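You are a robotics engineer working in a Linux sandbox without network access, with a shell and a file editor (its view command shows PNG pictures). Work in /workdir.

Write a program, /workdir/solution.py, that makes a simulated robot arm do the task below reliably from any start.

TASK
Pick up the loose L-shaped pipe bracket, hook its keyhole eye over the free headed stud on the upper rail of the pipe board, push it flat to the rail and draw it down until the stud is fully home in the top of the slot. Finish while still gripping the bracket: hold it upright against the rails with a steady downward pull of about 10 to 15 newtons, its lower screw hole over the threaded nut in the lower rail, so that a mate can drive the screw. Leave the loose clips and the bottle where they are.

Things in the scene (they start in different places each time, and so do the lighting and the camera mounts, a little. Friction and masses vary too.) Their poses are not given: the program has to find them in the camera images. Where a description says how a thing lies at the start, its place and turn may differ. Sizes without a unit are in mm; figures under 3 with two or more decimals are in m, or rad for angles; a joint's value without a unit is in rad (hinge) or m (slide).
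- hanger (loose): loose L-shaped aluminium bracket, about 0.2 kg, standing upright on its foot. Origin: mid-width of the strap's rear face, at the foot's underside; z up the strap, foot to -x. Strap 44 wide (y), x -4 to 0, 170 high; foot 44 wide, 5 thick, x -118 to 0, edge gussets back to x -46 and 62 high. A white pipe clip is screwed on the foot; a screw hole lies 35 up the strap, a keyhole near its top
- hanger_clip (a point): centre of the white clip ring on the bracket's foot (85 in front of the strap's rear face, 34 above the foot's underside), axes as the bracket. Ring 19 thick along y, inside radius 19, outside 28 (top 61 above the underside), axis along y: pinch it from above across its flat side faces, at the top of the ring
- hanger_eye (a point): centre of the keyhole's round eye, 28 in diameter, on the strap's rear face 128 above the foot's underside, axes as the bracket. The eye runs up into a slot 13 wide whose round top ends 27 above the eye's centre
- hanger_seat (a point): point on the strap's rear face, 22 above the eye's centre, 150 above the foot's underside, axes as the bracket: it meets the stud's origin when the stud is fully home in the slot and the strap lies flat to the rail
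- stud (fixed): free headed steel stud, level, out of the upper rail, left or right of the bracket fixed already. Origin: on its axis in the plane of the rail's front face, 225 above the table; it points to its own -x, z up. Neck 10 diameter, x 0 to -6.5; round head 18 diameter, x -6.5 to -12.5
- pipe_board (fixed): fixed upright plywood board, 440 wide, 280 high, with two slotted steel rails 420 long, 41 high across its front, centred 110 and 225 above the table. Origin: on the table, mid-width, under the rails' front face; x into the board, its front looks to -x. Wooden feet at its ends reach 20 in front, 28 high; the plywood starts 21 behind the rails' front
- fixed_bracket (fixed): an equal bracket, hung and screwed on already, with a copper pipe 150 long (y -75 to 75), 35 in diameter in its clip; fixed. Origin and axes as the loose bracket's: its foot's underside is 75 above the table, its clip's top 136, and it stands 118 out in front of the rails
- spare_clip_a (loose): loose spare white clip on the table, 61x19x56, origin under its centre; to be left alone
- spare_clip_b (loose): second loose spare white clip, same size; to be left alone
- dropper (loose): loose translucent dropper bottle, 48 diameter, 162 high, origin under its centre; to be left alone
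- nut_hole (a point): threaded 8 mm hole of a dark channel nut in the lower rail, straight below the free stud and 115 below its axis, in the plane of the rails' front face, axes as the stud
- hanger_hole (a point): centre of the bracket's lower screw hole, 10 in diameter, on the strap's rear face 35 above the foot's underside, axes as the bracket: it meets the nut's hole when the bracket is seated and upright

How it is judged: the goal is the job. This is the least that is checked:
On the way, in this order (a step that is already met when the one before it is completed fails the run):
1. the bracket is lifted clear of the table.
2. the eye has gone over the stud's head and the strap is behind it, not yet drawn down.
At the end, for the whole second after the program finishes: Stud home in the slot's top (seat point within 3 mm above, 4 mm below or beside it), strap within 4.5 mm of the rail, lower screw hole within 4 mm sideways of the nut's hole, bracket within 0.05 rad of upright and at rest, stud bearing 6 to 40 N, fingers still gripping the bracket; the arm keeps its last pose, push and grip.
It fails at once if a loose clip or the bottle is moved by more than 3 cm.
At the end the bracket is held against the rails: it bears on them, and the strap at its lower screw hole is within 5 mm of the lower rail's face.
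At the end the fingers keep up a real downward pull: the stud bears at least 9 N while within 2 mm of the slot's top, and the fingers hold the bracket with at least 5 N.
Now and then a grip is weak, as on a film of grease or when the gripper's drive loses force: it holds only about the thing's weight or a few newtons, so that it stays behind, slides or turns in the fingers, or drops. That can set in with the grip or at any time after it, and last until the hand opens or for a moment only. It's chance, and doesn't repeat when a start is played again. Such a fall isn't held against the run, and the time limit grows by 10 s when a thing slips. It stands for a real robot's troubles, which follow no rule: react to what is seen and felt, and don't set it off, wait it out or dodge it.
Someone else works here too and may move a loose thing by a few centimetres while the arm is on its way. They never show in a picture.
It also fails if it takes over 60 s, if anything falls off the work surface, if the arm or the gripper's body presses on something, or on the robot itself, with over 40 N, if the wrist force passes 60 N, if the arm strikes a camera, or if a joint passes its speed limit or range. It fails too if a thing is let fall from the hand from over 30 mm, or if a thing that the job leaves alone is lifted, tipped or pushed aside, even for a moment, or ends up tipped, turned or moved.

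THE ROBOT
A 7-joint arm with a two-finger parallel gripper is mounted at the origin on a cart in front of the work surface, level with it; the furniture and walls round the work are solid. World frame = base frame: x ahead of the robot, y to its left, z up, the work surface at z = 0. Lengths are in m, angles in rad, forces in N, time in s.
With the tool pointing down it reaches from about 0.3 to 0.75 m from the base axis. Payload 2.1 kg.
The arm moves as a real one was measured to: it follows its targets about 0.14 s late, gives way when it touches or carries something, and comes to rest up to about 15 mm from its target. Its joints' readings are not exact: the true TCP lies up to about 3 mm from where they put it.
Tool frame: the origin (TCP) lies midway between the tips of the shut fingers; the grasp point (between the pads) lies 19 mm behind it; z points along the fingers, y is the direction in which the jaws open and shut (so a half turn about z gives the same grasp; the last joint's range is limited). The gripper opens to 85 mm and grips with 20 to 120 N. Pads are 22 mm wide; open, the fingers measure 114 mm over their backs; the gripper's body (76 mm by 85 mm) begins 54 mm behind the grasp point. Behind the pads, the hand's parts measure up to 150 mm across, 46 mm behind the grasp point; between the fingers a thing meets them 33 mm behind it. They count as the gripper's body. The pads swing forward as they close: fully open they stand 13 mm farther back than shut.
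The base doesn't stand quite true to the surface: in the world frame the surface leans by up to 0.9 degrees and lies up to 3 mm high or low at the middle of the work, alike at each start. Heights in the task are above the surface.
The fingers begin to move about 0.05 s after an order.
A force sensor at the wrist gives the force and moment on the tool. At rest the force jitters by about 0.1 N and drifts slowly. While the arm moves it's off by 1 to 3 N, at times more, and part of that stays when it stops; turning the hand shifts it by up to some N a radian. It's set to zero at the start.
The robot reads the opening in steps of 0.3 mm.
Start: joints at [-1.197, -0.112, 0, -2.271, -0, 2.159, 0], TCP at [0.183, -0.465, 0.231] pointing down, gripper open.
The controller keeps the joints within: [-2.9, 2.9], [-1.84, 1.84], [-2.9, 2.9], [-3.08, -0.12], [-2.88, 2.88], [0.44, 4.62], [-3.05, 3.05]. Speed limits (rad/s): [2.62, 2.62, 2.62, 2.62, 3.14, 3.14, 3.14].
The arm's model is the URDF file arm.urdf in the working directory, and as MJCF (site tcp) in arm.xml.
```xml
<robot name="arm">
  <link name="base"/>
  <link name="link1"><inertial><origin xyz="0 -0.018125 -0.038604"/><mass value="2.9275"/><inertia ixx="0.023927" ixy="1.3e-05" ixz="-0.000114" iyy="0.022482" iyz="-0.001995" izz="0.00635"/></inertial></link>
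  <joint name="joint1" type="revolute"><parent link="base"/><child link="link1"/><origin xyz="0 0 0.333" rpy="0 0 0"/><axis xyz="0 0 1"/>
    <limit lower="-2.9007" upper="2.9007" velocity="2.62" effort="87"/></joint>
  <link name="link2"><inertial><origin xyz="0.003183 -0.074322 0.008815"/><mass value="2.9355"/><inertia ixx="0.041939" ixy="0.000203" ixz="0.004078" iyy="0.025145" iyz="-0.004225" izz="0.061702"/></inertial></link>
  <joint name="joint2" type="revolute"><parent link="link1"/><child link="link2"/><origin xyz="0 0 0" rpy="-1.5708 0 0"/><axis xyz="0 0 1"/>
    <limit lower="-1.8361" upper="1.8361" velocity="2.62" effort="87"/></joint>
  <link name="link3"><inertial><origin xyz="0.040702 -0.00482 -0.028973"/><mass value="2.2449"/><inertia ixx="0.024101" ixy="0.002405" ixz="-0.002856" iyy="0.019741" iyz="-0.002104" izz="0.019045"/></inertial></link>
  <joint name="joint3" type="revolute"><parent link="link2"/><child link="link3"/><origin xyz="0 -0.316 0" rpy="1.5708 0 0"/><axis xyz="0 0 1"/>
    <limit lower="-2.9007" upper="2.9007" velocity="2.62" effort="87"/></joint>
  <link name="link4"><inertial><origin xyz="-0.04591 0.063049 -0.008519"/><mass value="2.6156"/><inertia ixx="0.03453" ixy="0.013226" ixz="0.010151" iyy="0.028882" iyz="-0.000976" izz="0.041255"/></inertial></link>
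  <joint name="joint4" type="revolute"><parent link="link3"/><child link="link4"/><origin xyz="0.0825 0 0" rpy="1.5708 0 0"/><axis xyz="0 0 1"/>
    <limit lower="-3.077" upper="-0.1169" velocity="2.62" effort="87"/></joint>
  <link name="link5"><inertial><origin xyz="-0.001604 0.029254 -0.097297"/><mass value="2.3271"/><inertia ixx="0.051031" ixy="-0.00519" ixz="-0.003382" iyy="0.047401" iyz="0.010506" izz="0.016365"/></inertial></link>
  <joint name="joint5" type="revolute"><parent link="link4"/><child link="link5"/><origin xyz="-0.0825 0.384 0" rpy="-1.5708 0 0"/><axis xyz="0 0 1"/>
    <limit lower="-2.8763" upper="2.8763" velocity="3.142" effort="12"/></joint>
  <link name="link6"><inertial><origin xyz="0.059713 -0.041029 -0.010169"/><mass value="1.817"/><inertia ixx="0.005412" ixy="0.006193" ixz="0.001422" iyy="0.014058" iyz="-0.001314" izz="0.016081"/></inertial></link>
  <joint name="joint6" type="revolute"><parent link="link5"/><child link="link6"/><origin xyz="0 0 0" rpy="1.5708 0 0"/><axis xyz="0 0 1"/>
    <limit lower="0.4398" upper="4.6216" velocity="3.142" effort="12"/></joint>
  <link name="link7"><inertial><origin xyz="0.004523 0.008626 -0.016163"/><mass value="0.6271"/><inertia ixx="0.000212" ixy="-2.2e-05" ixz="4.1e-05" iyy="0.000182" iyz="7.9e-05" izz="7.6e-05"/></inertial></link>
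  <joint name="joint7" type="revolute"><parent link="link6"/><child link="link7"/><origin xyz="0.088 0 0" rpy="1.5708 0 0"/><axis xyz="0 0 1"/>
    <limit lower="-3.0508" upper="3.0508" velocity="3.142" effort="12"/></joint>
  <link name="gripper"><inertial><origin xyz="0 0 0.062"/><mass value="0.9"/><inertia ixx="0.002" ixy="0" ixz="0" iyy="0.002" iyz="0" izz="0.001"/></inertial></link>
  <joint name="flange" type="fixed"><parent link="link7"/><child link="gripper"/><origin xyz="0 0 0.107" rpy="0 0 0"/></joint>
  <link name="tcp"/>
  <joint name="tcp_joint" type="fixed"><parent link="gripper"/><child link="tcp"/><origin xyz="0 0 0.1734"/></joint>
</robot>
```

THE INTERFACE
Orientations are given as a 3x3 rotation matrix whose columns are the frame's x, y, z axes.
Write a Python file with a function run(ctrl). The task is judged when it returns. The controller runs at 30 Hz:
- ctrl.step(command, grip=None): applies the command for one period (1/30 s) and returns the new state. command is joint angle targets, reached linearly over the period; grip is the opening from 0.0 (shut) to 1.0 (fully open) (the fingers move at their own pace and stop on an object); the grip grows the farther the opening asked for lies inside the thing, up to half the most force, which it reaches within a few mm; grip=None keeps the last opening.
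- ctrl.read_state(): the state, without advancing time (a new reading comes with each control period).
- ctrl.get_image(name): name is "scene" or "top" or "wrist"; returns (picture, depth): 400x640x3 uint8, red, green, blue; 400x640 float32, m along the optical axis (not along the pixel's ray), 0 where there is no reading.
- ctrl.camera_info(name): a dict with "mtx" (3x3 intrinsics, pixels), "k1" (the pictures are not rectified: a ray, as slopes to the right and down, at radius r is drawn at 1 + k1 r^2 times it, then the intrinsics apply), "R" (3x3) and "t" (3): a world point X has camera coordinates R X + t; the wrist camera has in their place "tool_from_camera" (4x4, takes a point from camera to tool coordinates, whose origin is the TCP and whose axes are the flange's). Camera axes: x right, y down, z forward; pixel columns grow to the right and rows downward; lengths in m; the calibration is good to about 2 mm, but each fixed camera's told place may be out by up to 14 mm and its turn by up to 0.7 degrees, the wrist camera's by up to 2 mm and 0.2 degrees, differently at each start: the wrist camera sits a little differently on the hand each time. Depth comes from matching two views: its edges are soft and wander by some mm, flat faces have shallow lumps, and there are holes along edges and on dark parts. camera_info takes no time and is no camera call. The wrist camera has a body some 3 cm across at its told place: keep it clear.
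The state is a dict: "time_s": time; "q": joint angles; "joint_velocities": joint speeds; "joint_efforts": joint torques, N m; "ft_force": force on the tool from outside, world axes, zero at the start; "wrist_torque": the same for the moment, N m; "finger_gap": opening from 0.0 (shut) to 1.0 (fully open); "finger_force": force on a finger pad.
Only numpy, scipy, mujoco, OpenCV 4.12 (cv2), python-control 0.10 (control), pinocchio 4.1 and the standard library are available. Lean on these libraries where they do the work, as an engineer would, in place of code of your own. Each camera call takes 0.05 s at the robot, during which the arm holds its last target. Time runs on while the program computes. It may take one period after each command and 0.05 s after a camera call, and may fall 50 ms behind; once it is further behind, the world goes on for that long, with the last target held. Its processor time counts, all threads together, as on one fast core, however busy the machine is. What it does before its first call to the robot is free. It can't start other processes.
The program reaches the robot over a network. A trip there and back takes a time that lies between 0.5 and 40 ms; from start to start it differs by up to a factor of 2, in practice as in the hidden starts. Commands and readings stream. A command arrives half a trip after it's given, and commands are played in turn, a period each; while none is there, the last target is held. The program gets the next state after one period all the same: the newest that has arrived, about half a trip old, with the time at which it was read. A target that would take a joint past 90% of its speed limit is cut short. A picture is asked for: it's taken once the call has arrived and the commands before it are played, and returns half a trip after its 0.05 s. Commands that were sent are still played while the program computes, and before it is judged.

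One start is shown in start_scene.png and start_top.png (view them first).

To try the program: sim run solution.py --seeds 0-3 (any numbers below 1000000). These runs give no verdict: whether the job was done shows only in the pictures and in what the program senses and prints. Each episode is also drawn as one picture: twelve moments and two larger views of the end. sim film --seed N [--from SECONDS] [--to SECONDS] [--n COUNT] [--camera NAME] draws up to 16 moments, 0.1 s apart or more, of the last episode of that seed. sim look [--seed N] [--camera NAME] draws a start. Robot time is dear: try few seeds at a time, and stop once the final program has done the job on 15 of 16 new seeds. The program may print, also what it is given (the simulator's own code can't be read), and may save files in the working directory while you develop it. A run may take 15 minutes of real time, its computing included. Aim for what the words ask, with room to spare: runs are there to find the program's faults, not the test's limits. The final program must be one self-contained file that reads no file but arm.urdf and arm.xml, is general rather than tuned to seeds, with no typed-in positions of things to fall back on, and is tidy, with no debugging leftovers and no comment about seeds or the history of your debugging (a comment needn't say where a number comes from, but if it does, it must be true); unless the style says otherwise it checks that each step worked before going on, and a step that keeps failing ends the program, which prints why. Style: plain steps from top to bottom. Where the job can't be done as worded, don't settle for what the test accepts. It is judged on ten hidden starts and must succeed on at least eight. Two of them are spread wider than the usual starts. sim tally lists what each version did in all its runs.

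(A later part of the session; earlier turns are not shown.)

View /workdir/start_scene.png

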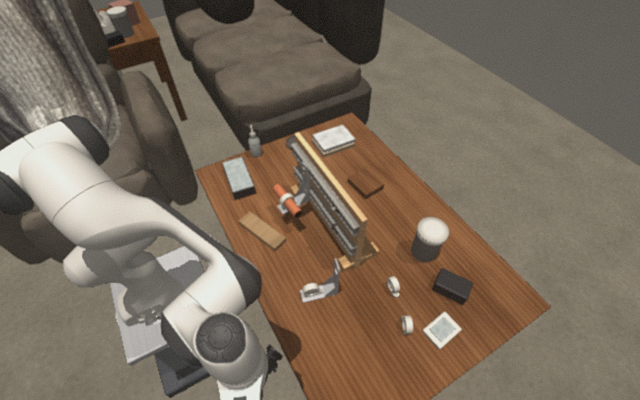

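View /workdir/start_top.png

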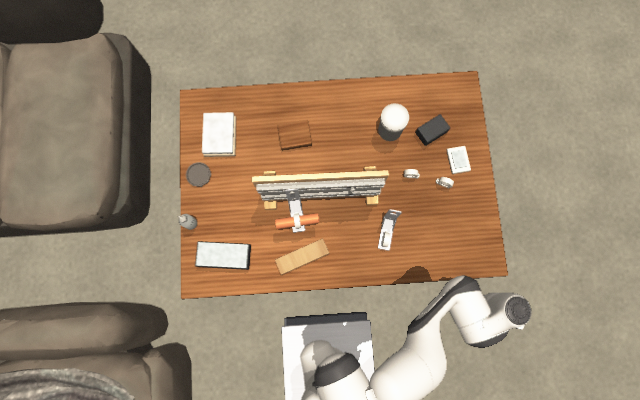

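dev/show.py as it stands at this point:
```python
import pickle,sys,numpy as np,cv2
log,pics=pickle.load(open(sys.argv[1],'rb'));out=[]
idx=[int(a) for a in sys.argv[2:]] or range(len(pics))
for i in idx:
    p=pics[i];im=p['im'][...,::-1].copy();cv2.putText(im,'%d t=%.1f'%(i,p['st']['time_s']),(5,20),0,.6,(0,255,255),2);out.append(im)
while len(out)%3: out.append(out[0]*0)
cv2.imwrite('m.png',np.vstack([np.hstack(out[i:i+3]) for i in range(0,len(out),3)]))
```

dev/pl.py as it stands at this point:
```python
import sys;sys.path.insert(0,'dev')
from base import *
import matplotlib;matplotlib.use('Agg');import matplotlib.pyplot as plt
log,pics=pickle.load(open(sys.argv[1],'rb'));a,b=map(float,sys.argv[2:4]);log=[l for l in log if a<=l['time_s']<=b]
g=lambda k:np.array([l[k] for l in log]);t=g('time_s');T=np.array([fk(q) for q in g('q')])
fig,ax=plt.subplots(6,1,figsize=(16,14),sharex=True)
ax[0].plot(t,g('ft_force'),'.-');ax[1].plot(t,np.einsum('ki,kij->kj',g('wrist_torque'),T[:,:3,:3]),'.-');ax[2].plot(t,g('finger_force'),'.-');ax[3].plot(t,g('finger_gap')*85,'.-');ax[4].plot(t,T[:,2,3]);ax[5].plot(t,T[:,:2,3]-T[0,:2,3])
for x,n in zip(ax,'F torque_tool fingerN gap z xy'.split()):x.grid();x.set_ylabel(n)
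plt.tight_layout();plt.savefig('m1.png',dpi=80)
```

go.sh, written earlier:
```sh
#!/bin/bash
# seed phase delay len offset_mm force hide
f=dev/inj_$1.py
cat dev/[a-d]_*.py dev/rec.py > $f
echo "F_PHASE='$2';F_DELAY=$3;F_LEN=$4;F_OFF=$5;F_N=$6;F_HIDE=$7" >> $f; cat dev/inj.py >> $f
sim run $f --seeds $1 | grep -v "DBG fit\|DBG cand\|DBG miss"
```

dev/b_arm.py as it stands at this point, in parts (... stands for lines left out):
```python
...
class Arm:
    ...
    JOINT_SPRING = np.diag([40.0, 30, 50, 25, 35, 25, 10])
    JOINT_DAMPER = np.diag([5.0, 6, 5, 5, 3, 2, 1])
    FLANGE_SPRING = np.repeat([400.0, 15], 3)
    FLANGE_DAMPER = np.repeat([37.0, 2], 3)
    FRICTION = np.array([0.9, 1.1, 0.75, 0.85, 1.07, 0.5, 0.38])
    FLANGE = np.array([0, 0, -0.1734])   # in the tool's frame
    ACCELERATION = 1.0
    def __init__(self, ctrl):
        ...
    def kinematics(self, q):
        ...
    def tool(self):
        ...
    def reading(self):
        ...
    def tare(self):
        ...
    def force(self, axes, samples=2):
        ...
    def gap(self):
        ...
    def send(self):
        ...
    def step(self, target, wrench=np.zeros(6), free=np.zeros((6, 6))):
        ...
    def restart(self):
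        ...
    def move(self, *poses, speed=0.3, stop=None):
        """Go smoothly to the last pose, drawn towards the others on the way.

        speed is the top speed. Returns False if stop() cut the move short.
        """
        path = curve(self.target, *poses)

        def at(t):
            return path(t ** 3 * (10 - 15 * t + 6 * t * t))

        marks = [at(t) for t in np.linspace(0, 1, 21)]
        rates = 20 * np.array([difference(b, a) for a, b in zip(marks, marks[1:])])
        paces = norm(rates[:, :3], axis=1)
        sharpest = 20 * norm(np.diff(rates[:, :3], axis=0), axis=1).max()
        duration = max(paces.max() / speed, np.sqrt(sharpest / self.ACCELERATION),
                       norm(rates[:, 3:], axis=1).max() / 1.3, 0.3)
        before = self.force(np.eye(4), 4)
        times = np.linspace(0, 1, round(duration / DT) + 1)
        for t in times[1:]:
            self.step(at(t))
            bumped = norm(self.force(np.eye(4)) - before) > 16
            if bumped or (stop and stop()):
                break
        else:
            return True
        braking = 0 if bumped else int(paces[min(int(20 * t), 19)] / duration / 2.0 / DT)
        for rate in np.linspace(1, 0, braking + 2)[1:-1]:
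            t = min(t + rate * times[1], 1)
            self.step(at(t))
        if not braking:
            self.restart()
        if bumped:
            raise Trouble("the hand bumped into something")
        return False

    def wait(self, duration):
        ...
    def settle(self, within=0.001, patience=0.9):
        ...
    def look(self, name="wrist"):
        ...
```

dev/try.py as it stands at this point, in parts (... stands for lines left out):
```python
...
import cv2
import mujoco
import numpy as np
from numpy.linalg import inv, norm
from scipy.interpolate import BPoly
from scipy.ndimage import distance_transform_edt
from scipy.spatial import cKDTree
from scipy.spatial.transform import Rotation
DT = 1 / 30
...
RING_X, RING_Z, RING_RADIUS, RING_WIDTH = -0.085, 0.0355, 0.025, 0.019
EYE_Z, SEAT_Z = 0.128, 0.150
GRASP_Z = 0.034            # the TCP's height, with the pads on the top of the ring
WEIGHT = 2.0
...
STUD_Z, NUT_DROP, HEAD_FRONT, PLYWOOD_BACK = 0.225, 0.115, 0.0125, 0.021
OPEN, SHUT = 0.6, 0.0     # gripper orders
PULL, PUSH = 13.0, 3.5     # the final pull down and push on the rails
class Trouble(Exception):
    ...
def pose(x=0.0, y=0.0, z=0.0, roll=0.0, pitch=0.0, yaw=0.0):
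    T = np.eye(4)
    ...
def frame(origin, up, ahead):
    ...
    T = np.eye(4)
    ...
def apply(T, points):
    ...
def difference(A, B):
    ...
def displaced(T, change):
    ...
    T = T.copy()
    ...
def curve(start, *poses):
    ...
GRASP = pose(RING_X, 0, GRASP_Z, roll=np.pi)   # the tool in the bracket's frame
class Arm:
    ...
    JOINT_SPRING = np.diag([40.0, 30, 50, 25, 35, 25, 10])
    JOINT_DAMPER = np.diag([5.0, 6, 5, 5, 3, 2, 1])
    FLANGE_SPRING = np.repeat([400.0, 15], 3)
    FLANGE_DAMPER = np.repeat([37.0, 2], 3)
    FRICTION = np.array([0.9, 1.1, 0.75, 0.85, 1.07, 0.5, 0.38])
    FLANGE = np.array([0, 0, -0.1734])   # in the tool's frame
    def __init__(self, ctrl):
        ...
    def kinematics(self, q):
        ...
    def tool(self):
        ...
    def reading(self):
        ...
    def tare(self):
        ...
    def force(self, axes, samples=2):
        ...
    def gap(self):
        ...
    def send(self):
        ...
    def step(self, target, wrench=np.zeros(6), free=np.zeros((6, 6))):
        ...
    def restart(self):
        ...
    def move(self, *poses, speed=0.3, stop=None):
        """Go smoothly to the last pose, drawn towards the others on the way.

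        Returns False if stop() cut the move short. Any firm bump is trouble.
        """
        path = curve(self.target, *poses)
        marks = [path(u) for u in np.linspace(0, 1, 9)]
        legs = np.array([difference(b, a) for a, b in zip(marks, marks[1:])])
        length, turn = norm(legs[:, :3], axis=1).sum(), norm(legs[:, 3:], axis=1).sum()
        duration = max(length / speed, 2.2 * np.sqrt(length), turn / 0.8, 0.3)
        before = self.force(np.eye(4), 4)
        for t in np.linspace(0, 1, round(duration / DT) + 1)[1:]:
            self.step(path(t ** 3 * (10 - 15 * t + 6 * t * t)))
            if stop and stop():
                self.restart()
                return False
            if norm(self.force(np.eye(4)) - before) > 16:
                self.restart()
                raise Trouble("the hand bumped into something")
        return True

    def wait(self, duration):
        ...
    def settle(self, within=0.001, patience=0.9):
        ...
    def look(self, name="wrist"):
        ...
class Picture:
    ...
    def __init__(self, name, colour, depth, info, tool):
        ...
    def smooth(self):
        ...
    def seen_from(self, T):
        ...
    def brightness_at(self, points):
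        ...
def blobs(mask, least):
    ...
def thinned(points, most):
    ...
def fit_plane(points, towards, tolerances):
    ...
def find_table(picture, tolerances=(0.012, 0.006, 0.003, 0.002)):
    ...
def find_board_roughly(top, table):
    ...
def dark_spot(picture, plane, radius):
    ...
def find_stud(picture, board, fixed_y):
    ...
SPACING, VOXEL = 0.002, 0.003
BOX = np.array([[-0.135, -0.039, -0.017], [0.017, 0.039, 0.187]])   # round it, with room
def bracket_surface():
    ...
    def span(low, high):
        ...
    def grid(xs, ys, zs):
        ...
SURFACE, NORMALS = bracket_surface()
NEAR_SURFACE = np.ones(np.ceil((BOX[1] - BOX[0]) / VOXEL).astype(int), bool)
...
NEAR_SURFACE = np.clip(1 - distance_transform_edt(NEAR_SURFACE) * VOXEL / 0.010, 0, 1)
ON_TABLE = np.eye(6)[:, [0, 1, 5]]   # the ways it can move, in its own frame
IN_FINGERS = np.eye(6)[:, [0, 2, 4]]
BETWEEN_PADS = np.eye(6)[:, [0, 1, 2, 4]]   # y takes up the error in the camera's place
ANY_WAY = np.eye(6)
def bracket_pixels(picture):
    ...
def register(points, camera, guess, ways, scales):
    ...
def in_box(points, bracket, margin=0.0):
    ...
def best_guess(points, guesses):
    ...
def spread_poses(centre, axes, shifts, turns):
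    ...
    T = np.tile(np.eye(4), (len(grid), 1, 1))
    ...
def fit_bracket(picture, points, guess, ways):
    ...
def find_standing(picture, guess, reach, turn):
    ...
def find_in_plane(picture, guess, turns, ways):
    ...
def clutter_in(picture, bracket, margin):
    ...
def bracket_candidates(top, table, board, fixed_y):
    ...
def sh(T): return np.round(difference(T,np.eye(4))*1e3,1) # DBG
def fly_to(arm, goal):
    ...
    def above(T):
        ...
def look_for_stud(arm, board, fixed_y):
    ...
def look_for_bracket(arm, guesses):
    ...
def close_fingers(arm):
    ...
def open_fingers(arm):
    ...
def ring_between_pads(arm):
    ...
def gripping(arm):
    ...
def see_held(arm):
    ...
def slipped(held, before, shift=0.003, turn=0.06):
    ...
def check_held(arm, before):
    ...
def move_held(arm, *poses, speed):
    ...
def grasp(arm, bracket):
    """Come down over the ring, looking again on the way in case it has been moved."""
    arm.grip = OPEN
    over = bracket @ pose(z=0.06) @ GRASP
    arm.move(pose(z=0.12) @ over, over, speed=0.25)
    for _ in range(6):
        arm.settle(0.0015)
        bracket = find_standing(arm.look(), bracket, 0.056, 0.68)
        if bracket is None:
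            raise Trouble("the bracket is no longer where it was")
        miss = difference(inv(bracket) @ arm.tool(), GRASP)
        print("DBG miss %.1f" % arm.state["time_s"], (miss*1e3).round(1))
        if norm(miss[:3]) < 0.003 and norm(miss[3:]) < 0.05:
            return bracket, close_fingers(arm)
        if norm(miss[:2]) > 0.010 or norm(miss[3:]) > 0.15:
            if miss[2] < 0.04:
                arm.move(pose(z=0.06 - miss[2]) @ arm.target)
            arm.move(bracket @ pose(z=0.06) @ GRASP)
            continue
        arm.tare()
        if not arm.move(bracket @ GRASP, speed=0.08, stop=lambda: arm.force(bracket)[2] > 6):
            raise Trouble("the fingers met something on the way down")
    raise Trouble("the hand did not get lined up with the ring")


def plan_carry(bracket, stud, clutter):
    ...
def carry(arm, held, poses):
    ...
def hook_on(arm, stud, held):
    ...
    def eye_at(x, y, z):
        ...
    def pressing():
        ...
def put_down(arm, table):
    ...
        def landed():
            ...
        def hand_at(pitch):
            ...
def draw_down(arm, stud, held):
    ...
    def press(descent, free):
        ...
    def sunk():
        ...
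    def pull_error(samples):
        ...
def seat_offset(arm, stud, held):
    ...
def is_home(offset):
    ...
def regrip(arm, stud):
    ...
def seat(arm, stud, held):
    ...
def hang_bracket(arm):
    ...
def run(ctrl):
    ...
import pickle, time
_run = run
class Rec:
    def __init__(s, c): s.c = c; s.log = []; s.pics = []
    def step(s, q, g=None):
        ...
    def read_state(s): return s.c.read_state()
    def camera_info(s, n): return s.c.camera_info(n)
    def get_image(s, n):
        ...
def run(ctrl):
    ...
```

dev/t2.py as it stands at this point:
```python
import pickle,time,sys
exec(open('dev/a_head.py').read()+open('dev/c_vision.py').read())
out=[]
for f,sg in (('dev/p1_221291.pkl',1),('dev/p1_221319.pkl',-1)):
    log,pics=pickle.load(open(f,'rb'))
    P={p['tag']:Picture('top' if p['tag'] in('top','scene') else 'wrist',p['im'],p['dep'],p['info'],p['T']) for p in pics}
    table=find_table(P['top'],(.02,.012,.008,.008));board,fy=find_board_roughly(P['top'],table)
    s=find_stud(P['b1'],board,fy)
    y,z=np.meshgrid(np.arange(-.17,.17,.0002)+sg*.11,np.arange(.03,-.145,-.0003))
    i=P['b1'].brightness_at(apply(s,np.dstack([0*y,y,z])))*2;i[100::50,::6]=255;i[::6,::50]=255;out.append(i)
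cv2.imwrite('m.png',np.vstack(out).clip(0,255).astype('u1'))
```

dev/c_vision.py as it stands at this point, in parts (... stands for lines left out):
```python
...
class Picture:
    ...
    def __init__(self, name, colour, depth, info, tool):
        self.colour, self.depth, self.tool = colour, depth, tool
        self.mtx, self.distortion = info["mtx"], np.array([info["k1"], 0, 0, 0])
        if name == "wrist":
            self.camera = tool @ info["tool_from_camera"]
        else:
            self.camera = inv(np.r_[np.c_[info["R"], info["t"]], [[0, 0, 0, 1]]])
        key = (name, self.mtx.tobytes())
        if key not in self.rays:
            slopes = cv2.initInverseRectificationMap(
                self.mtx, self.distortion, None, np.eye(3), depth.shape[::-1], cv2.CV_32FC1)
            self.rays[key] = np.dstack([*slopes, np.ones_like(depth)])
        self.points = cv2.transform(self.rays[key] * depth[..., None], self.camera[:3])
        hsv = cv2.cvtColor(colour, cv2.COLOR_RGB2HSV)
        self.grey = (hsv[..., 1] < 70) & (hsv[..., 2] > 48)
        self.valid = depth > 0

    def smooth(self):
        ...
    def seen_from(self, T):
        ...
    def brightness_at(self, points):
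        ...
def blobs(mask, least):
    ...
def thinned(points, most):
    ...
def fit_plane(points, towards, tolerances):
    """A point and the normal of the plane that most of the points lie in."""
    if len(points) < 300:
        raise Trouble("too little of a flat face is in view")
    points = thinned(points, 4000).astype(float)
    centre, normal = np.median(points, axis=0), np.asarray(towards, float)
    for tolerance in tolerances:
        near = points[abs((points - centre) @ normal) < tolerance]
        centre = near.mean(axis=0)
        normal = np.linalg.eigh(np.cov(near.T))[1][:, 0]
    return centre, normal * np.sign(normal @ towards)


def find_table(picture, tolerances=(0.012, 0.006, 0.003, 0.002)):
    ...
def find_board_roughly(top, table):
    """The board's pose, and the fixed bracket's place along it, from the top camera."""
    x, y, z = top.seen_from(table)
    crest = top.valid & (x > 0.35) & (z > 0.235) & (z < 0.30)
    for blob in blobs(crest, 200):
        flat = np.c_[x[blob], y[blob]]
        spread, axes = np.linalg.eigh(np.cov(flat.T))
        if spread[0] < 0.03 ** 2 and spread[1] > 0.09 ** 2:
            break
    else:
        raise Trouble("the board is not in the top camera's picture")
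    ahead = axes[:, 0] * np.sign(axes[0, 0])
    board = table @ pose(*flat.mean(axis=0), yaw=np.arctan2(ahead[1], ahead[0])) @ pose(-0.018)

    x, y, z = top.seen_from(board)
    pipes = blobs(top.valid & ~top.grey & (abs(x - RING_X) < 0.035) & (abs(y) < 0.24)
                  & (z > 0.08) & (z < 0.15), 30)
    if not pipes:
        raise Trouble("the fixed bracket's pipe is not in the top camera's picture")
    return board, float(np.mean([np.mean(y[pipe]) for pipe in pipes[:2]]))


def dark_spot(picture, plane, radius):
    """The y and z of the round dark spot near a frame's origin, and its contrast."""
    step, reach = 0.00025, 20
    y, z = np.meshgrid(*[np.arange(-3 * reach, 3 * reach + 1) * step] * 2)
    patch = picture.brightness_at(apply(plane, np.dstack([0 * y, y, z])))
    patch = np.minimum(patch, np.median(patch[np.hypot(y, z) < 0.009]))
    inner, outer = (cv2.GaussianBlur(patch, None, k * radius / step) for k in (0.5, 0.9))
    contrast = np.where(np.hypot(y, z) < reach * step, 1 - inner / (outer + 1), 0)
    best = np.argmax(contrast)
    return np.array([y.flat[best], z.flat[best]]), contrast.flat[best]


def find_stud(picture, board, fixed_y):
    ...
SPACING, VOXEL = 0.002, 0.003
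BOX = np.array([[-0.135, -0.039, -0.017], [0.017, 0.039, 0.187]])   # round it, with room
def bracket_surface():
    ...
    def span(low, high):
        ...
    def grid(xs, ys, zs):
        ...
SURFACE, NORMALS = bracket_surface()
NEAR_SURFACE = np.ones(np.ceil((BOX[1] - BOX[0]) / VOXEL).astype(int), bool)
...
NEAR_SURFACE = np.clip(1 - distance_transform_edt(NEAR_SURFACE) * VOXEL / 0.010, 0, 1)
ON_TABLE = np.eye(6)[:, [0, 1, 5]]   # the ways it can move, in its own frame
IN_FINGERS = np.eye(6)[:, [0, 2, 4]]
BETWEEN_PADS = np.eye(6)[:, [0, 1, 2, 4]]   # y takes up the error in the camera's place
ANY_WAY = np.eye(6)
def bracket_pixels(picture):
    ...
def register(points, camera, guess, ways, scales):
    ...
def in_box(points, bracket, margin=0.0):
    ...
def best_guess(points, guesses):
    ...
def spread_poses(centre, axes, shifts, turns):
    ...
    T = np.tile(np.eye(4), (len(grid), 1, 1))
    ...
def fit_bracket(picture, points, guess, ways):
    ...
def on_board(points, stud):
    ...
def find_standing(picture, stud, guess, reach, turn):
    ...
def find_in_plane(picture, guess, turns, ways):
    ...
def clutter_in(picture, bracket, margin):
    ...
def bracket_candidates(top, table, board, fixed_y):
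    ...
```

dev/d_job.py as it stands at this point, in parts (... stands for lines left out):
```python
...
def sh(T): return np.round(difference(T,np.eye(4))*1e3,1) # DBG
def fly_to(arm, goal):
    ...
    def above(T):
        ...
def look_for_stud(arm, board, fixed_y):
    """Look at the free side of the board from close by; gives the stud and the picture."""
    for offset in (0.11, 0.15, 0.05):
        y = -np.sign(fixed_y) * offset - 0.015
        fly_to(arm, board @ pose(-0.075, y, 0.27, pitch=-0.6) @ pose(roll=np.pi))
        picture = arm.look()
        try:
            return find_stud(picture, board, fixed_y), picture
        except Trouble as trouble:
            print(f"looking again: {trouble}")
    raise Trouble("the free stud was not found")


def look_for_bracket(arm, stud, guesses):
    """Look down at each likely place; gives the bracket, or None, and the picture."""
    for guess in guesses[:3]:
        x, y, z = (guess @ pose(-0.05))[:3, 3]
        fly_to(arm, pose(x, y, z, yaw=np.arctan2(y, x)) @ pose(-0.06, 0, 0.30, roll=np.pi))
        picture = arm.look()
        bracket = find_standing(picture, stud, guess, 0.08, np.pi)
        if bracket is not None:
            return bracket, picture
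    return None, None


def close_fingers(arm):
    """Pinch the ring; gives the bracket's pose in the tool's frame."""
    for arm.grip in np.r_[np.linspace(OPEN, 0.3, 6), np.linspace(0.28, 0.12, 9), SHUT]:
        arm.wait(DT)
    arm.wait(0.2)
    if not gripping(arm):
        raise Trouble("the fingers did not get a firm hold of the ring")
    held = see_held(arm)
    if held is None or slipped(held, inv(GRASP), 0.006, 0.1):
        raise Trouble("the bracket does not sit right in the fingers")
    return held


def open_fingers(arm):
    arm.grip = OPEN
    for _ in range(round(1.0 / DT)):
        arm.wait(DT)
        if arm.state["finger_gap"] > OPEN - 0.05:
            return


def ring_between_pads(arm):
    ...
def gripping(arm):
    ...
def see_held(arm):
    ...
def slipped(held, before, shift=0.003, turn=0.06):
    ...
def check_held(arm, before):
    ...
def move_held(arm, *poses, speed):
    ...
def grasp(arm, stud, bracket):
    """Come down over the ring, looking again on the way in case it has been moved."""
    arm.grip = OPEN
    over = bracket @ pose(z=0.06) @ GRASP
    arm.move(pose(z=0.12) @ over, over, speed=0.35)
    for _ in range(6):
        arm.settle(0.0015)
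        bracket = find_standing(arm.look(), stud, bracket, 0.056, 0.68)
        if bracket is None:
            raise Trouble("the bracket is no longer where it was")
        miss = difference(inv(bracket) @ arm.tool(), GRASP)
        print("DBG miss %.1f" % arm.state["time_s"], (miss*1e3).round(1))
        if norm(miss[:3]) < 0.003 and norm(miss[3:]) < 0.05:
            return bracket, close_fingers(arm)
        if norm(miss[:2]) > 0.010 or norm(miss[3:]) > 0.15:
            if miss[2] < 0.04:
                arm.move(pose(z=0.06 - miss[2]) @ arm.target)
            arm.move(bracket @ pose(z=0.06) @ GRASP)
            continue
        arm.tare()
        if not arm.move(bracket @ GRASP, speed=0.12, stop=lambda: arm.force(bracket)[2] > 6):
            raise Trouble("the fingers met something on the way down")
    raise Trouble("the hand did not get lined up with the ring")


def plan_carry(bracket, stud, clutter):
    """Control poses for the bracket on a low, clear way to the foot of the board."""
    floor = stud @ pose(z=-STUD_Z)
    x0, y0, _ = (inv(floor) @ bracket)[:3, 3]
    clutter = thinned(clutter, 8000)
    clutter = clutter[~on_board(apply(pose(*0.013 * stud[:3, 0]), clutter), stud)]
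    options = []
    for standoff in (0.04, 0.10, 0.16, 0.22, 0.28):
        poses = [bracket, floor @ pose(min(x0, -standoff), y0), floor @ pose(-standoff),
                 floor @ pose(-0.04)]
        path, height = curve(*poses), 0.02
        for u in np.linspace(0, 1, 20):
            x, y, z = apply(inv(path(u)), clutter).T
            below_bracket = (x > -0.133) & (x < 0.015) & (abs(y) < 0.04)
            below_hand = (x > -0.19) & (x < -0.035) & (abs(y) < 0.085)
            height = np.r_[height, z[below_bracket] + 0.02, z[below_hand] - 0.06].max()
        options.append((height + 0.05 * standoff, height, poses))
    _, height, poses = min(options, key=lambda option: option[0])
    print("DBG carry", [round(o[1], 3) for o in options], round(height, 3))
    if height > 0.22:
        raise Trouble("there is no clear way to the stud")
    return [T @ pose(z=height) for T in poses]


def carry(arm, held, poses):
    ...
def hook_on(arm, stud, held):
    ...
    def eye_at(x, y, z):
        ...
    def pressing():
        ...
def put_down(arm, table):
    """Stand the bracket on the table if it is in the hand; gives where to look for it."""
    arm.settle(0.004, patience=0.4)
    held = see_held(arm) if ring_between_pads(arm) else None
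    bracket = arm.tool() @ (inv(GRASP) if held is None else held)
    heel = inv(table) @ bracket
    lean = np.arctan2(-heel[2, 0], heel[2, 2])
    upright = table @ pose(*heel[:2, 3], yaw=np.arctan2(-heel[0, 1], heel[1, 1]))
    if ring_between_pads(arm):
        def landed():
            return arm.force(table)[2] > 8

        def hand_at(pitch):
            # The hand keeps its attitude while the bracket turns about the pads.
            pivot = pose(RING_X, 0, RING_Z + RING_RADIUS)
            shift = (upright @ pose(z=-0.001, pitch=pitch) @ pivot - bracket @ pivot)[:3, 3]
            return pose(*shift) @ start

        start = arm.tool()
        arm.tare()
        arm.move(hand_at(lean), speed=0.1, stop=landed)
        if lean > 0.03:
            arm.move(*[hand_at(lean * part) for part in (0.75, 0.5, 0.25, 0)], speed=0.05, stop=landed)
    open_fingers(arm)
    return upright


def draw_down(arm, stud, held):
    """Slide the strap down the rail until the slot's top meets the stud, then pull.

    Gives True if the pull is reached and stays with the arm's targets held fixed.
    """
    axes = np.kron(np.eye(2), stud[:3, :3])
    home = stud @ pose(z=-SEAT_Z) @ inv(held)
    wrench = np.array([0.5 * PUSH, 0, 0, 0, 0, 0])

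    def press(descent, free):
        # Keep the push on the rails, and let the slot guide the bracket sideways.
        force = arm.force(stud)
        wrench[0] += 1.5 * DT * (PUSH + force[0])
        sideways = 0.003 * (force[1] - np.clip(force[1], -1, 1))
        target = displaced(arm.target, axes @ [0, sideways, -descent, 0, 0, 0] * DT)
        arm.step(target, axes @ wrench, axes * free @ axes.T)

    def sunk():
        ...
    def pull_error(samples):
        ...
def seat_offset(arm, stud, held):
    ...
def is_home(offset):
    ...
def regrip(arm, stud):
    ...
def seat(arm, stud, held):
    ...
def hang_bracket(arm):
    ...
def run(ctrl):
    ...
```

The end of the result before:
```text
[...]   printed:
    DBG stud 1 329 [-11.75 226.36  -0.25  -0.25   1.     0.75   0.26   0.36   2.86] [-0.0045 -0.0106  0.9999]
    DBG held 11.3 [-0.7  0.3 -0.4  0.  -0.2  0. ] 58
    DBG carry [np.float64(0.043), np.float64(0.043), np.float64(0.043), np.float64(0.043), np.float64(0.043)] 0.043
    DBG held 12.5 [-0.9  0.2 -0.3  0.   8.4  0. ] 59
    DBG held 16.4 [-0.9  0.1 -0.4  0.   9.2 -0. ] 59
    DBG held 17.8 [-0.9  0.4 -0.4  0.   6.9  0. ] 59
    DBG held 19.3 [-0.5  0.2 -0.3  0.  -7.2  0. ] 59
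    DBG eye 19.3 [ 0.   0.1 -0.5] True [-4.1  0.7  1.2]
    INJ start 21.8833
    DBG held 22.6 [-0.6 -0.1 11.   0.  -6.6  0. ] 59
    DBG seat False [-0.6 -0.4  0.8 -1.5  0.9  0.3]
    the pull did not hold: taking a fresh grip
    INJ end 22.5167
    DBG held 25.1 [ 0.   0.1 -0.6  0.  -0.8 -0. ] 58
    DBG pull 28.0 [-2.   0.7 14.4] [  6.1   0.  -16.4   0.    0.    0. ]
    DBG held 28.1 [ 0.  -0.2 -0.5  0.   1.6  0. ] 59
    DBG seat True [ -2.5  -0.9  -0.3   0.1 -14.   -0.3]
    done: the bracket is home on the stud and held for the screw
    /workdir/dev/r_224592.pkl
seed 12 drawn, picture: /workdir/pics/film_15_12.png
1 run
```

```bash
cd /workdir; python3 dev/show.py dev/r_223593.pkl 7 8 9; python3 dev/pl.py dev/r_223593.pkl 14 19; sim film --seed 10 --from 14.4 --to 17 --n 12 --camera wrist
```

View /workdir/m.png

View /workdir/m1.png

View /workdir/pics/film_13_10.png

```text
picture: /workdir/pics/part_1_10.png
```

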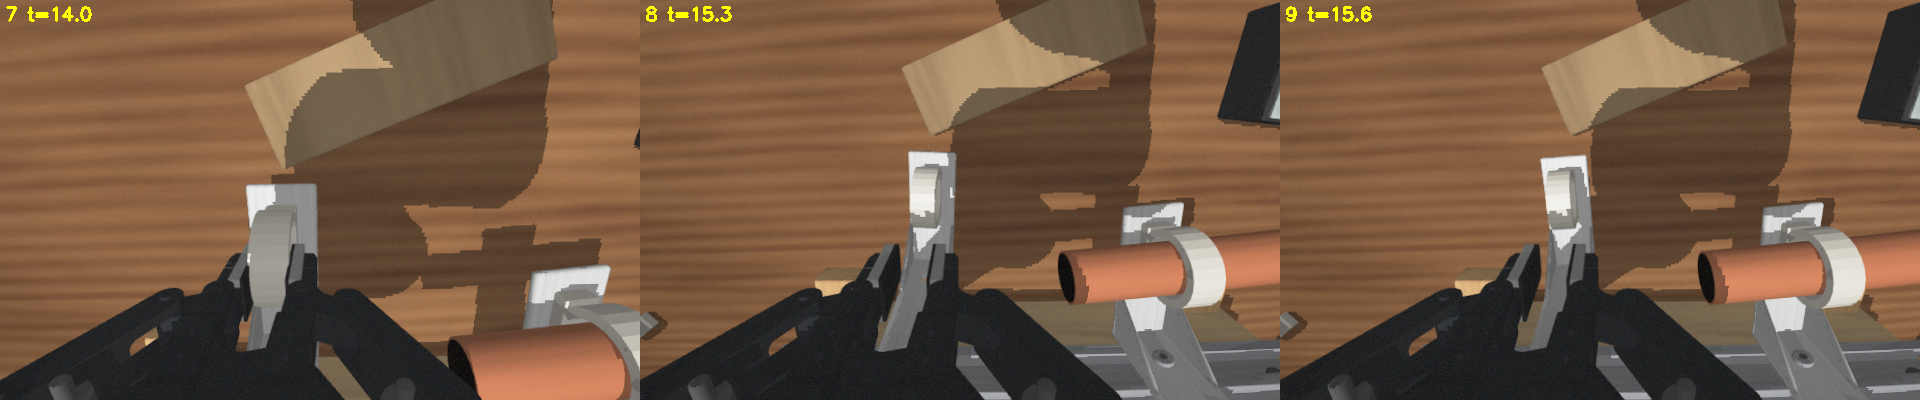

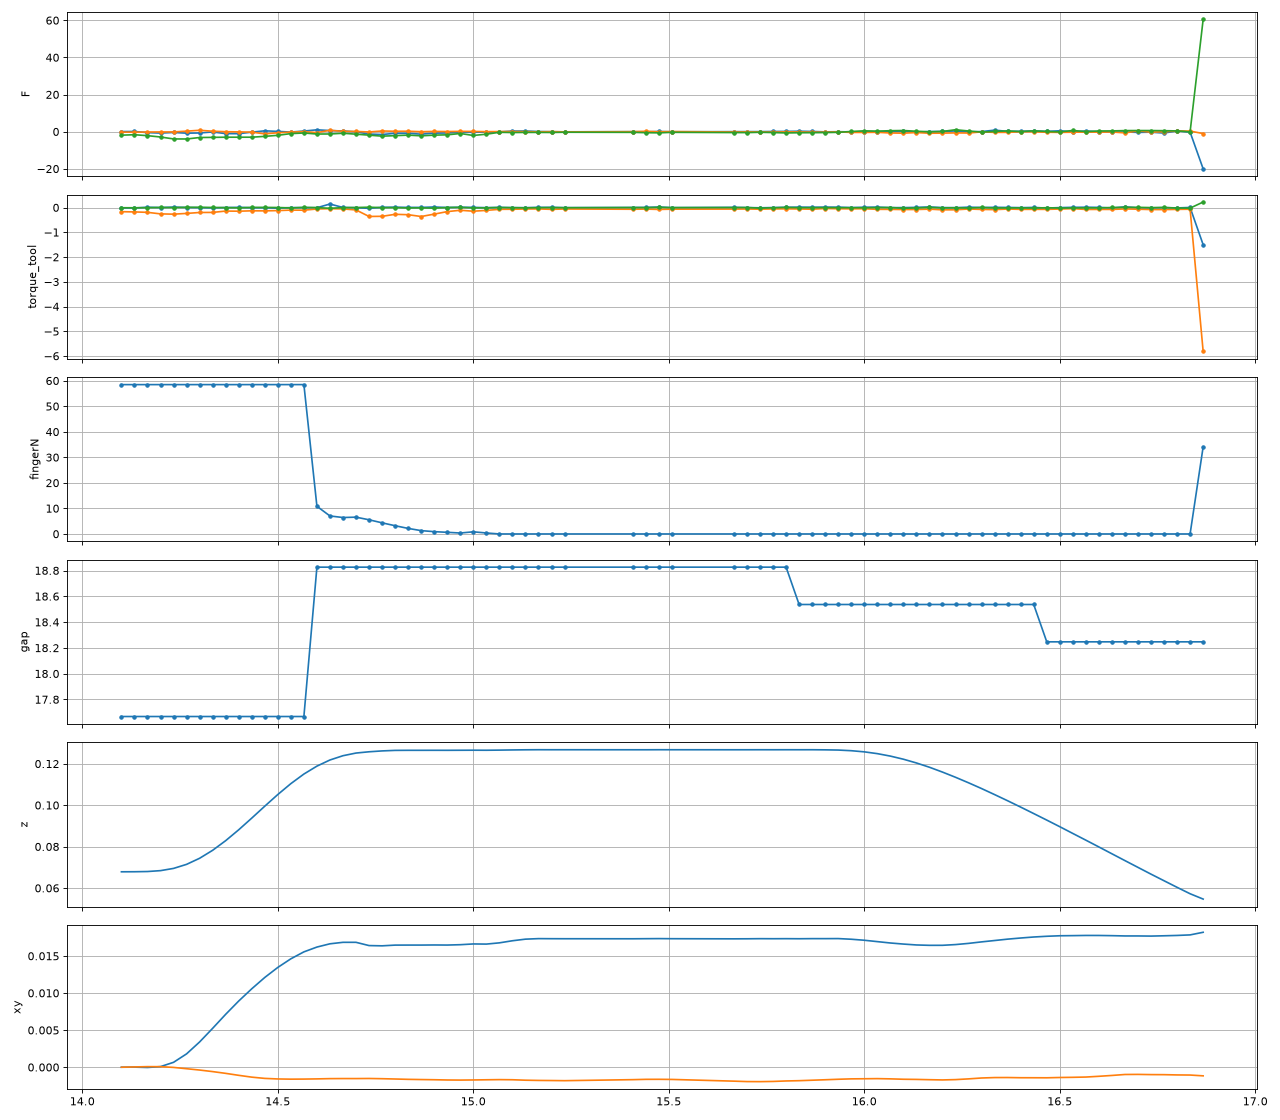

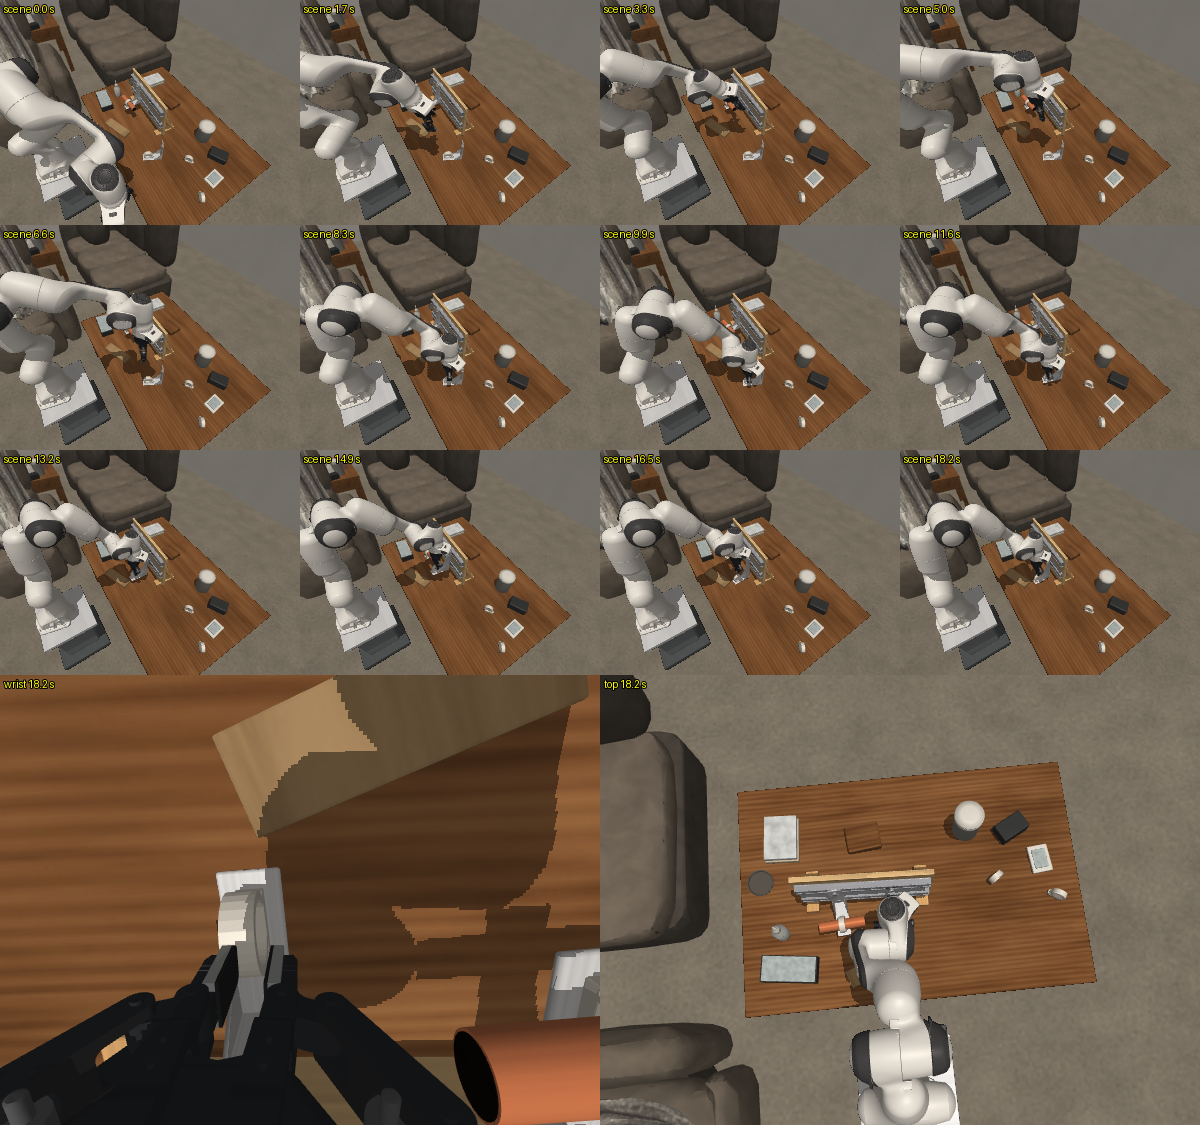

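```bash
cd /workdir; python3 - <<'E'
s=open('dev/b_arm.py').read()
s=s.replace('''            bumped = norm(self.force(np.eye(4)) - before) > 16
            if bumped or (stop and stop()):
                break
        else:
            return True
        braking = 0 if bumped else int(paces[min(int(20 * t), 19)] / duration / 2.0 / DT)
''','''            if stop and stop():
                break
            if norm(self.force(np.eye(4)) - before) > 16:
                self.restart()
                raise Trouble("the hand bumped into something")
        else:
            return True
        braking = int(paces[min(int(20 * t), 19)] / duration / (3 * self.ACCELERATION) / DT)
''').replace('''        if bumped:
            raise Trouble("the hand bumped into something")
        return False''','''        return False''')
open('dev/b_arm.py','w').write(s)

s=open('dev/c_vision.py').read()
a=s.index("    pipes = blobs(");b=s.index("def dark_spot")
s=s[:a]+'''    y = y[top.valid & ~top.grey & (abs(x - RING_X) < 0.035) & (abs(y) < 0.24) & (abs(z - 0.12) < 0.03)]
    if len(y) < 60:
        raise Trouble("the fixed bracket's pipe is not in the top camera's picture")
    on_pipe = max((y[abs(y - middle) < 0.08] for middle in np.arange(-0.2, 0.2, 0.01)), key=len)
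    return board, float(on_pipe.mean())


'''+s[b:]
s=s.replace("hsv[..., 2] > 48","hsv[..., 2] > 38")
s=s.replace('''    if len(points) < 300:
        raise Trouble("too little of a flat face is in view")
    points = thinned(points, 4000).astype(float)
    centre, normal = np.median(points, axis=0), np.asarray(towards, float)
    for tolerance in tolerances:
        near = points[abs((points - centre) @ normal) < tolerance]
        centre = near.mean(axis=0)
        normal = np.linalg.eigh(np.cov(near.T))[1][:, 0]
''','''    if len(points) < 300:
        raise Trouble("too little of a flat face is in view")
    points = thinned(points, 4000).astype(float)
    centre, normal = np.median(points, axis=0), np.asarray(towards, float)
    for tolerance in tolerances:
        near = points[abs((points - centre) @ normal) < tolerance]
        if len(near) < 100:
            raise Trouble("a face that should be flat is not")
        centre = near.mean(axis=0)
        normal = np.linalg.eigh(np.cov(near.T))[1][:, 0]
''')
open('dev/c_vision.py','w').write(s)

s=open('dev/d_job.py').read()
a=s.index("    for offset in (0.11");b=s.index("def look_for_bracket")
s=s[:a]+'''    places = list(-np.sign(fixed_y) * np.array([0.11, 0.16, 0.04, -0.16]))
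    for _ in range(5):
        if not places:
            break
        y = places.pop(0)
        fly_to(arm, board @ pose(-0.075, y - 0.015, 0.27, roll=np.pi, pitch=-0.6))
        picture = arm.look()
        try:
            stud = find_stud(picture, board, fixed_y)
        except Trouble as trouble:
            print(f"looking again: {trouble}")
            continue
        stud_y = (inv(board) @ stud)[1, 3]
        if abs(stud_y - y) < 0.045:   # well clear of both fingers in the picture
            return stud, picture
        places.insert(0, stud_y)
    raise Trouble("the free stud was not found")


'''+s[b:]
s=s.replace('''    for arm.grip in np.r_[np.linspace(OPEN, 0.3, 6), np.linspace(0.28, 0.12, 9), SHUT]:
        arm.wait(DT)
''','''    for opening in np.r_[np.linspace(OPEN, 0.3, 6), np.linspace(0.28, 0.12, 9), SHUT]:
        arm.grip = opening
        arm.wait(DT)
''').replace("speed=0.12, stop","speed=0.08, stop")
s=s.replace('''        path, height = curve(*poses), 0.02
        for u in np.linspace(0, 1, 20):
            x, y, z = apply(inv(path(u)), clutter).T
''','''        path = list(map(curve(*poses), np.linspace(0, 1, 20)))
        if options and min(norm((T @ GRASP)[:2, 3]) for T in path) < 0.32:
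            break   # too close to the robot's base
        height = 0.02
        for T in path:
            x, y, z = apply(inv(T), clutter).T
''')
a=s.index("    if ring_between_pads(arm):\n        def landed");b=s.index("    open_fingers(arm)\n    return upright")
s=s[:a]+'''    start = arm.tool()

    def landed():
        return arm.force(table)[2] > 8

    def hand_at(pitch, z=-0.001):
        # The hand keeps its attitude while the bracket turns about the pads.
        pivot = pose(RING_X, 0, RING_Z + RING_RADIUS)
        shift = (upright @ pose(z=z, pitch=pitch) @ pivot - bracket @ pivot)[:3, 3]
        return pose(*shift) @ start

    if ring_between_pads(arm):
        arm.tare()
        if held is not None and heel[2, 3] > 0.04:
            arm.move(hand_at(lean, z=0.03), speed=0.1, stop=landed)
        # Lower it until its heel is on the table, then let it right itself.
        if not landed():
            arm.move(hand_at(lean), speed=0.04, stop=landed)
        if lean > 0.03:
            arm.move(*[hand_at(part * lean) for part in (0.75, 0.5, 0.25, 0)], speed=0.04, stop=landed)
'''+s[b:]
open('dev/d_job.py','w').write(s)
E
dev/go.sh 10 hook_on 0.5 99 1.08 4.5 1; dev/go.sh 13 carry 2.0 99 1.08 3 1
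for t in "14 0.0075 0" "15 -0.004 0.001"; do set -- $t; f=dev/off_$1.py; cat dev/[a-d]_*.py dev/rec.py > $f; cat >> $f <<E
_fs=find_stud
def find_stud(*a): return _fs(*a) @ pose(0,$2,$3)
E
sim run $f --seeds $1 | grep -v "DBG fit\|DBG cand\|DBG miss"; done
```

```text
seed 10: ran (43.22 s, 1.22 s of it while the program computed)
  peaks (forces smoothed over 0.04 s; joint_speed as a share of its limit): {'wrist_N': 13.89, 'joint_speed': 0.54}
  printed:
    DBG stud 1 294 [-12.14 227.25   0.     0.75   1.5    1.25   0.2    0.38   2.69] [-0.004  -0.0094  0.9999]
    DBG held 10.2 [-0.8 -0.7 -0.3  0.  -1.5  0. ] 58
    DBG carry [np.float64(0.04), np.float64(0.041), np.float64(0.041), np.float64(0.041), np.float64(0.041)] 0.04
    DBG held 11.2 [-1.  -0.5 -0.3  0.   8.7 -0. ] 58
    DBG held 14.3 [-1.  -0.4 -0.2  0.   6.6  0. ] 58
    INJ start 14.825
    DBG held 15.7 [-3.  -1.2  0.   0.  95.8  0. ] 59
    starting over: the bracket slipped in the fingers
    DBG held 15.9 [-3.1 -1.4  0.   0.  95.8  0. ] 59
    INJ end 18.9417
    DBG held 26.2 [-0.4 -1.2  0.   0.  -1.9  0. ] 30
    DBG carry [np.float64(0.039), np.float64(0.041), np.float64(0.041), np.float64(0.041)] 0.039
    starting over: the grip failed on the way
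    DBG held 26.4 [-0.3 -1.1  0.1  0.  -5.9 -0. ] 24
    DBG held 34.0 [-0.5 -0.6 -0.1  0.  -5.3 -0. ] 58
    DBG carry [np.float64(0.039), np.float64(0.04), np.float64(0.04), np.float64(0.04)] 0.039
    DBG held 35.0 [-0.6 -0.4  0.   0.   6.2  0. ] 58
    DBG held 35.7 [-0.7 -0.5  0.   0.   7.9  0. ] 58
    DBG held 36.5 [-0.7 -0.7  0.   0.   6.1  0. ] 58
    DBG held 37.8 [ -0.3  -0.7  -0.1   0.  -11.1  -0. ] 59
    DBG eye 37.8 [-1.5  0.   0. ] True [-4.2  0.6 -0.7]
    DBG pull 41.7 [-2.8  0.3 14.5] [  0.8   0.  -15.6   0.    0.    0. ]
    DBG held 41.8 [  0.   -0.7   0.    0.  -24.8   0. ] 60
    DBG seat True [ -2.5   0.1  -0.9  -0.3 -15.2  -0.3]
    done: the bracket is home on the stud and held for the screw
    /workdir/dev/r_225840.pkl
seed 10 drawn, picture: /workdir/pics/film_16_10.png
1 run
seed 13: ran (34.28 s, 0.9 s of it while the program computed)
  peaks (forces smoothed over 0.04 s; joint_speed as a share of its limit): {'wrist_N': 13.44, 'joint_speed': 0.48}; upsets: ['hanger was moved 32 mm at 7.6 s']
  printed:
    DBG stud 1 299 [-12.   227.11  -0.5    0.25   1.     1.25   0.22   0.22   2.28] [-0.0008 -0.0123  0.9999]
    DBG held 12.3 [-0.7  0.8 -0.1  0.  -4.2  0. ] 58
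    DBG carry [np.float64(0.02), np.float64(0.02), np.float64(0.02), np.float64(0.02), np.float64(0.02)] 0.02
    DBG held 13.1 [-0.8  0.9 -0.1  0.   5.8  0. ] 59
    INJ start 14.3167
    DBG held 15.8 [ -6.3   0.7   0.2   0.  248.9   0. ] 59
    starting over: the bracket slipped in the fingers
    DBG held 16.0 [ -6.5   0.8   0.2   0.  243.9   0. ] 59
    INJ end 17.5
    DBG held 25.0 [-0.3  0.3 -0.2  0.  -2.4 -0. ] 59
    DBG carry [np.float64(0.02), np.float64(0.02), np.float64(0.02), np.float64(0.02), np.float64(0.02)] 0.02
    DBG held 26.0 [-0.7  0.2 -0.2  0.   7.8  0. ] 59
    DBG held 26.8 [-0.6 -0.  -0.2  0.   7.8  0. ] 59
    DBG held 27.8 [-0.5  0.3 -0.2  0.   9.   0. ] 59
    DBG held 29.2 [-0.2  0.5 -0.3  0.  -9.2 -0. ] 59
    DBG eye 29.2 [-0.2  0.2  0.2] True [-4.  -0.2 -0.5]
    DBG pull 32.8 [-3.1 -1.2 14.7] [  1.   0. -15.   0.   0.   0.]
    DBG held 32.9 [  0.1   0.8  -0.2   0.  -22.1  -0. ] 60
    DBG seat True [ -2.1   0.1  -0.1   0.9 -16.3   0.1]
    done: the bracket is home on the stud and held for the screw
    /workdir/dev/r_226286.pkl
seed 13 drawn, picture: /workdir/pics/film_17_13.png
1 run
seed 14: stopped at 60.00 s: out of time (60.0 s, 1.61 s of it while the program computed)
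  peaks (forces smoothed over 0.04 s; joint_speed as a share of its limit): {'wrist_N': 13.53, 'joint_speed': 0.47}
  printed:
    DBG stud 1 301 [-11.74 226.42  -0.25   0.     1.25   1.     0.21   0.17   2.71] [-0.0028 -0.0098  0.9999]
    DBG held 12.6 [-0.5  0.7 -0.5  0.  -1.9 -0. ] 59
    DBG carry [np.float64(0.157), np.float64(0.146), np.float64(0.042), np.float64(0.042), np.float64(0.042)] 0.042
    DBG held 13.7 [-0.6  0.5 -0.5  0.   7.7 -0. ] 59
    DBG held 18.2 [-0.7  0.6 -0.5  0.   5.3  0. ] 59
    DBG held 19.7 [-0.5  0.4 -0.4  0.   7.7  0. ] 59
    DBG held 20.7 [ -0.1   0.3  -0.5   0.  -16.7  -0. ] 59
    DBG eye 20.7 [-11.2  -0.5  -0.3] True [-4.  -0.2  0.2]
    DBG held 21.2 [-0.6  0.6 -0.4  0.   8.2 -0. ] 59
    the eye missed the stud's head
    DBG held 21.8 [-0.6  0.4 -0.4  0.   5.9 -0. ] 59
    DBG held 22.8 [  0.1   0.4  -0.5   0.  -20.8  -0. ] 59
    DBG eye 22.8 [-11.8   3.9   0.3] True [-4.2  0.2  0.3]
    DBG held 23.3 [-0.6  0.5 -0.4  0.   7.1  0. ] 59
    the eye missed the stud's head
    DBG held 24.2 [-0.7  0.6 -0.4  0.   6.7  0. ] 59
    DBG held 25.7 [-0.2  0.4 -0.5  0.  -9.7 -0. ] 59
    DBG eye 25.7 [ 0.  -4.1 -0.2] True [-4.2 -0.   0.1]
    DBG pull 29.4 [-3.2 -1.  14.7] [  1.9   0.  -14.8   0.    0.    0. ]
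    DBG held 29.5 [  0.1   0.8  -0.4   0.  -21.4   0. ] 60
    DBG seat True [ -1.9  -5.5  -1.1   0.4 -12.3  -0.5]
    the pull did not hold: taking a fresh grip
    DBG held 32.0 [-0.4  0.8 -0.4  0.   3.   0. ] 58
    DBG pull 34.4 [-2.9 -1.  14.8] [  6.    0.  -17.6   0.    0.    0. ]
    DBG held 34.5 [-0.3  1.  -0.3  0.   0.7  0. ] 60
    DBG seat True [ -2.1  -5.2  -1.1   0.1 -13.7  -0.2]
    the pull did not hold: taking a fresh grip
    DBG held 37.4 [-0.5  0.7  0.1  0.   4.  -0. ] 58
    DBG pull 39.8 [-2.3 -1.1 14.7] [  6.8   0.  -18.2   0.    0.    0. ]
    DBG held 39.9 [-0.4  0.9  0.1  0.   4.4  0. ] 60
    DBG seat True [ -1.7  -5.2  -1.4  -0.1 -10.3   0.3]
    the pull did not hold: taking a fresh grip
    DBG held 42.5 [-0.5  0.8  0.6  0.  -0.5  0. ] 58
    DBG pull 44.8 [-2.7 -1.  14.6] [  6.1   0.  -17.3   0.    0.    0. ]
    DBG held 44.9 [-0.4  1.3  0.6  0.   2.8  0. ] 60
    DBG seat True [ -1.6  -4.8  -1.3   0.4 -10.4  -0.4]
    the pull did not hold: taking a fresh grip
    DBG held 47.5 [-0.5  0.8  0.2  0.   3.1  0. ] 58
    starting over: the bracket does not stay home on the stud
    DBG held 47.7 [-0.6  0.8  0.2  0.   3.3 -0. ] 58
    /workdir/dev/r_227141.pkl
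seed 14 drawn, picture: /workdir/pics/film_18_14.png
1 run
seed 15: ran (25.5 s, 0.45 s of it while the program computed)
  peaks (forces smoothed over 0.04 s; joint_speed as a share of its limit): {'wrist_N': 13.26, 'joint_speed': 0.39}
  printed:
    DBG stud 1 323 [-11.89 227.02  -0.75   0.25   0.75   1.     0.21   0.19   3.15] [-0.0055 -0.0112  0.9999]
    DBG held 12.0 [-0.7 -1.1 -0.3  0.  -2.   0. ] 58
    DBG carry [np.float64(0.156), np.float64(0.156), np.float64(0.145), np.float64(0.041), np.float64(0.041)] 0.041
    DBG held 13.0 [-0.9 -0.9 -0.3  0.  10.  -0. ] 58
    DBG held 17.5 [-0.9 -1.  -0.2  0.   6.4  0. ] 58
    DBG held 19.0 [-0.9 -0.9 -0.2  0.   8.9  0. ] 58
    DBG held 20.4 [-0.6 -1.2 -0.2  0.  -7.2  0. ] 59
    DBG eye 20.4 [-0.7  0.2  0.1] True [-3.5  0.3  0.4]
    DBG pull 24.0 [-3.2  0.7 14.6] [  1.9   0.  -14.8   0.    0.    0. ]
    DBG held 24.1 [ -0.2  -1.2  -0.2   0.  -21.5  -0. ] 60
    DBG seat True [ -2.3   2.4  -0.7  -0.9 -15.1   0.2]
    done: the bracket is home on the stud and held for the screw
    /workdir/dev/r_227505.pkl
seed 15 drawn, picture: /workdir/pics/film_19_15.png
1 run
```

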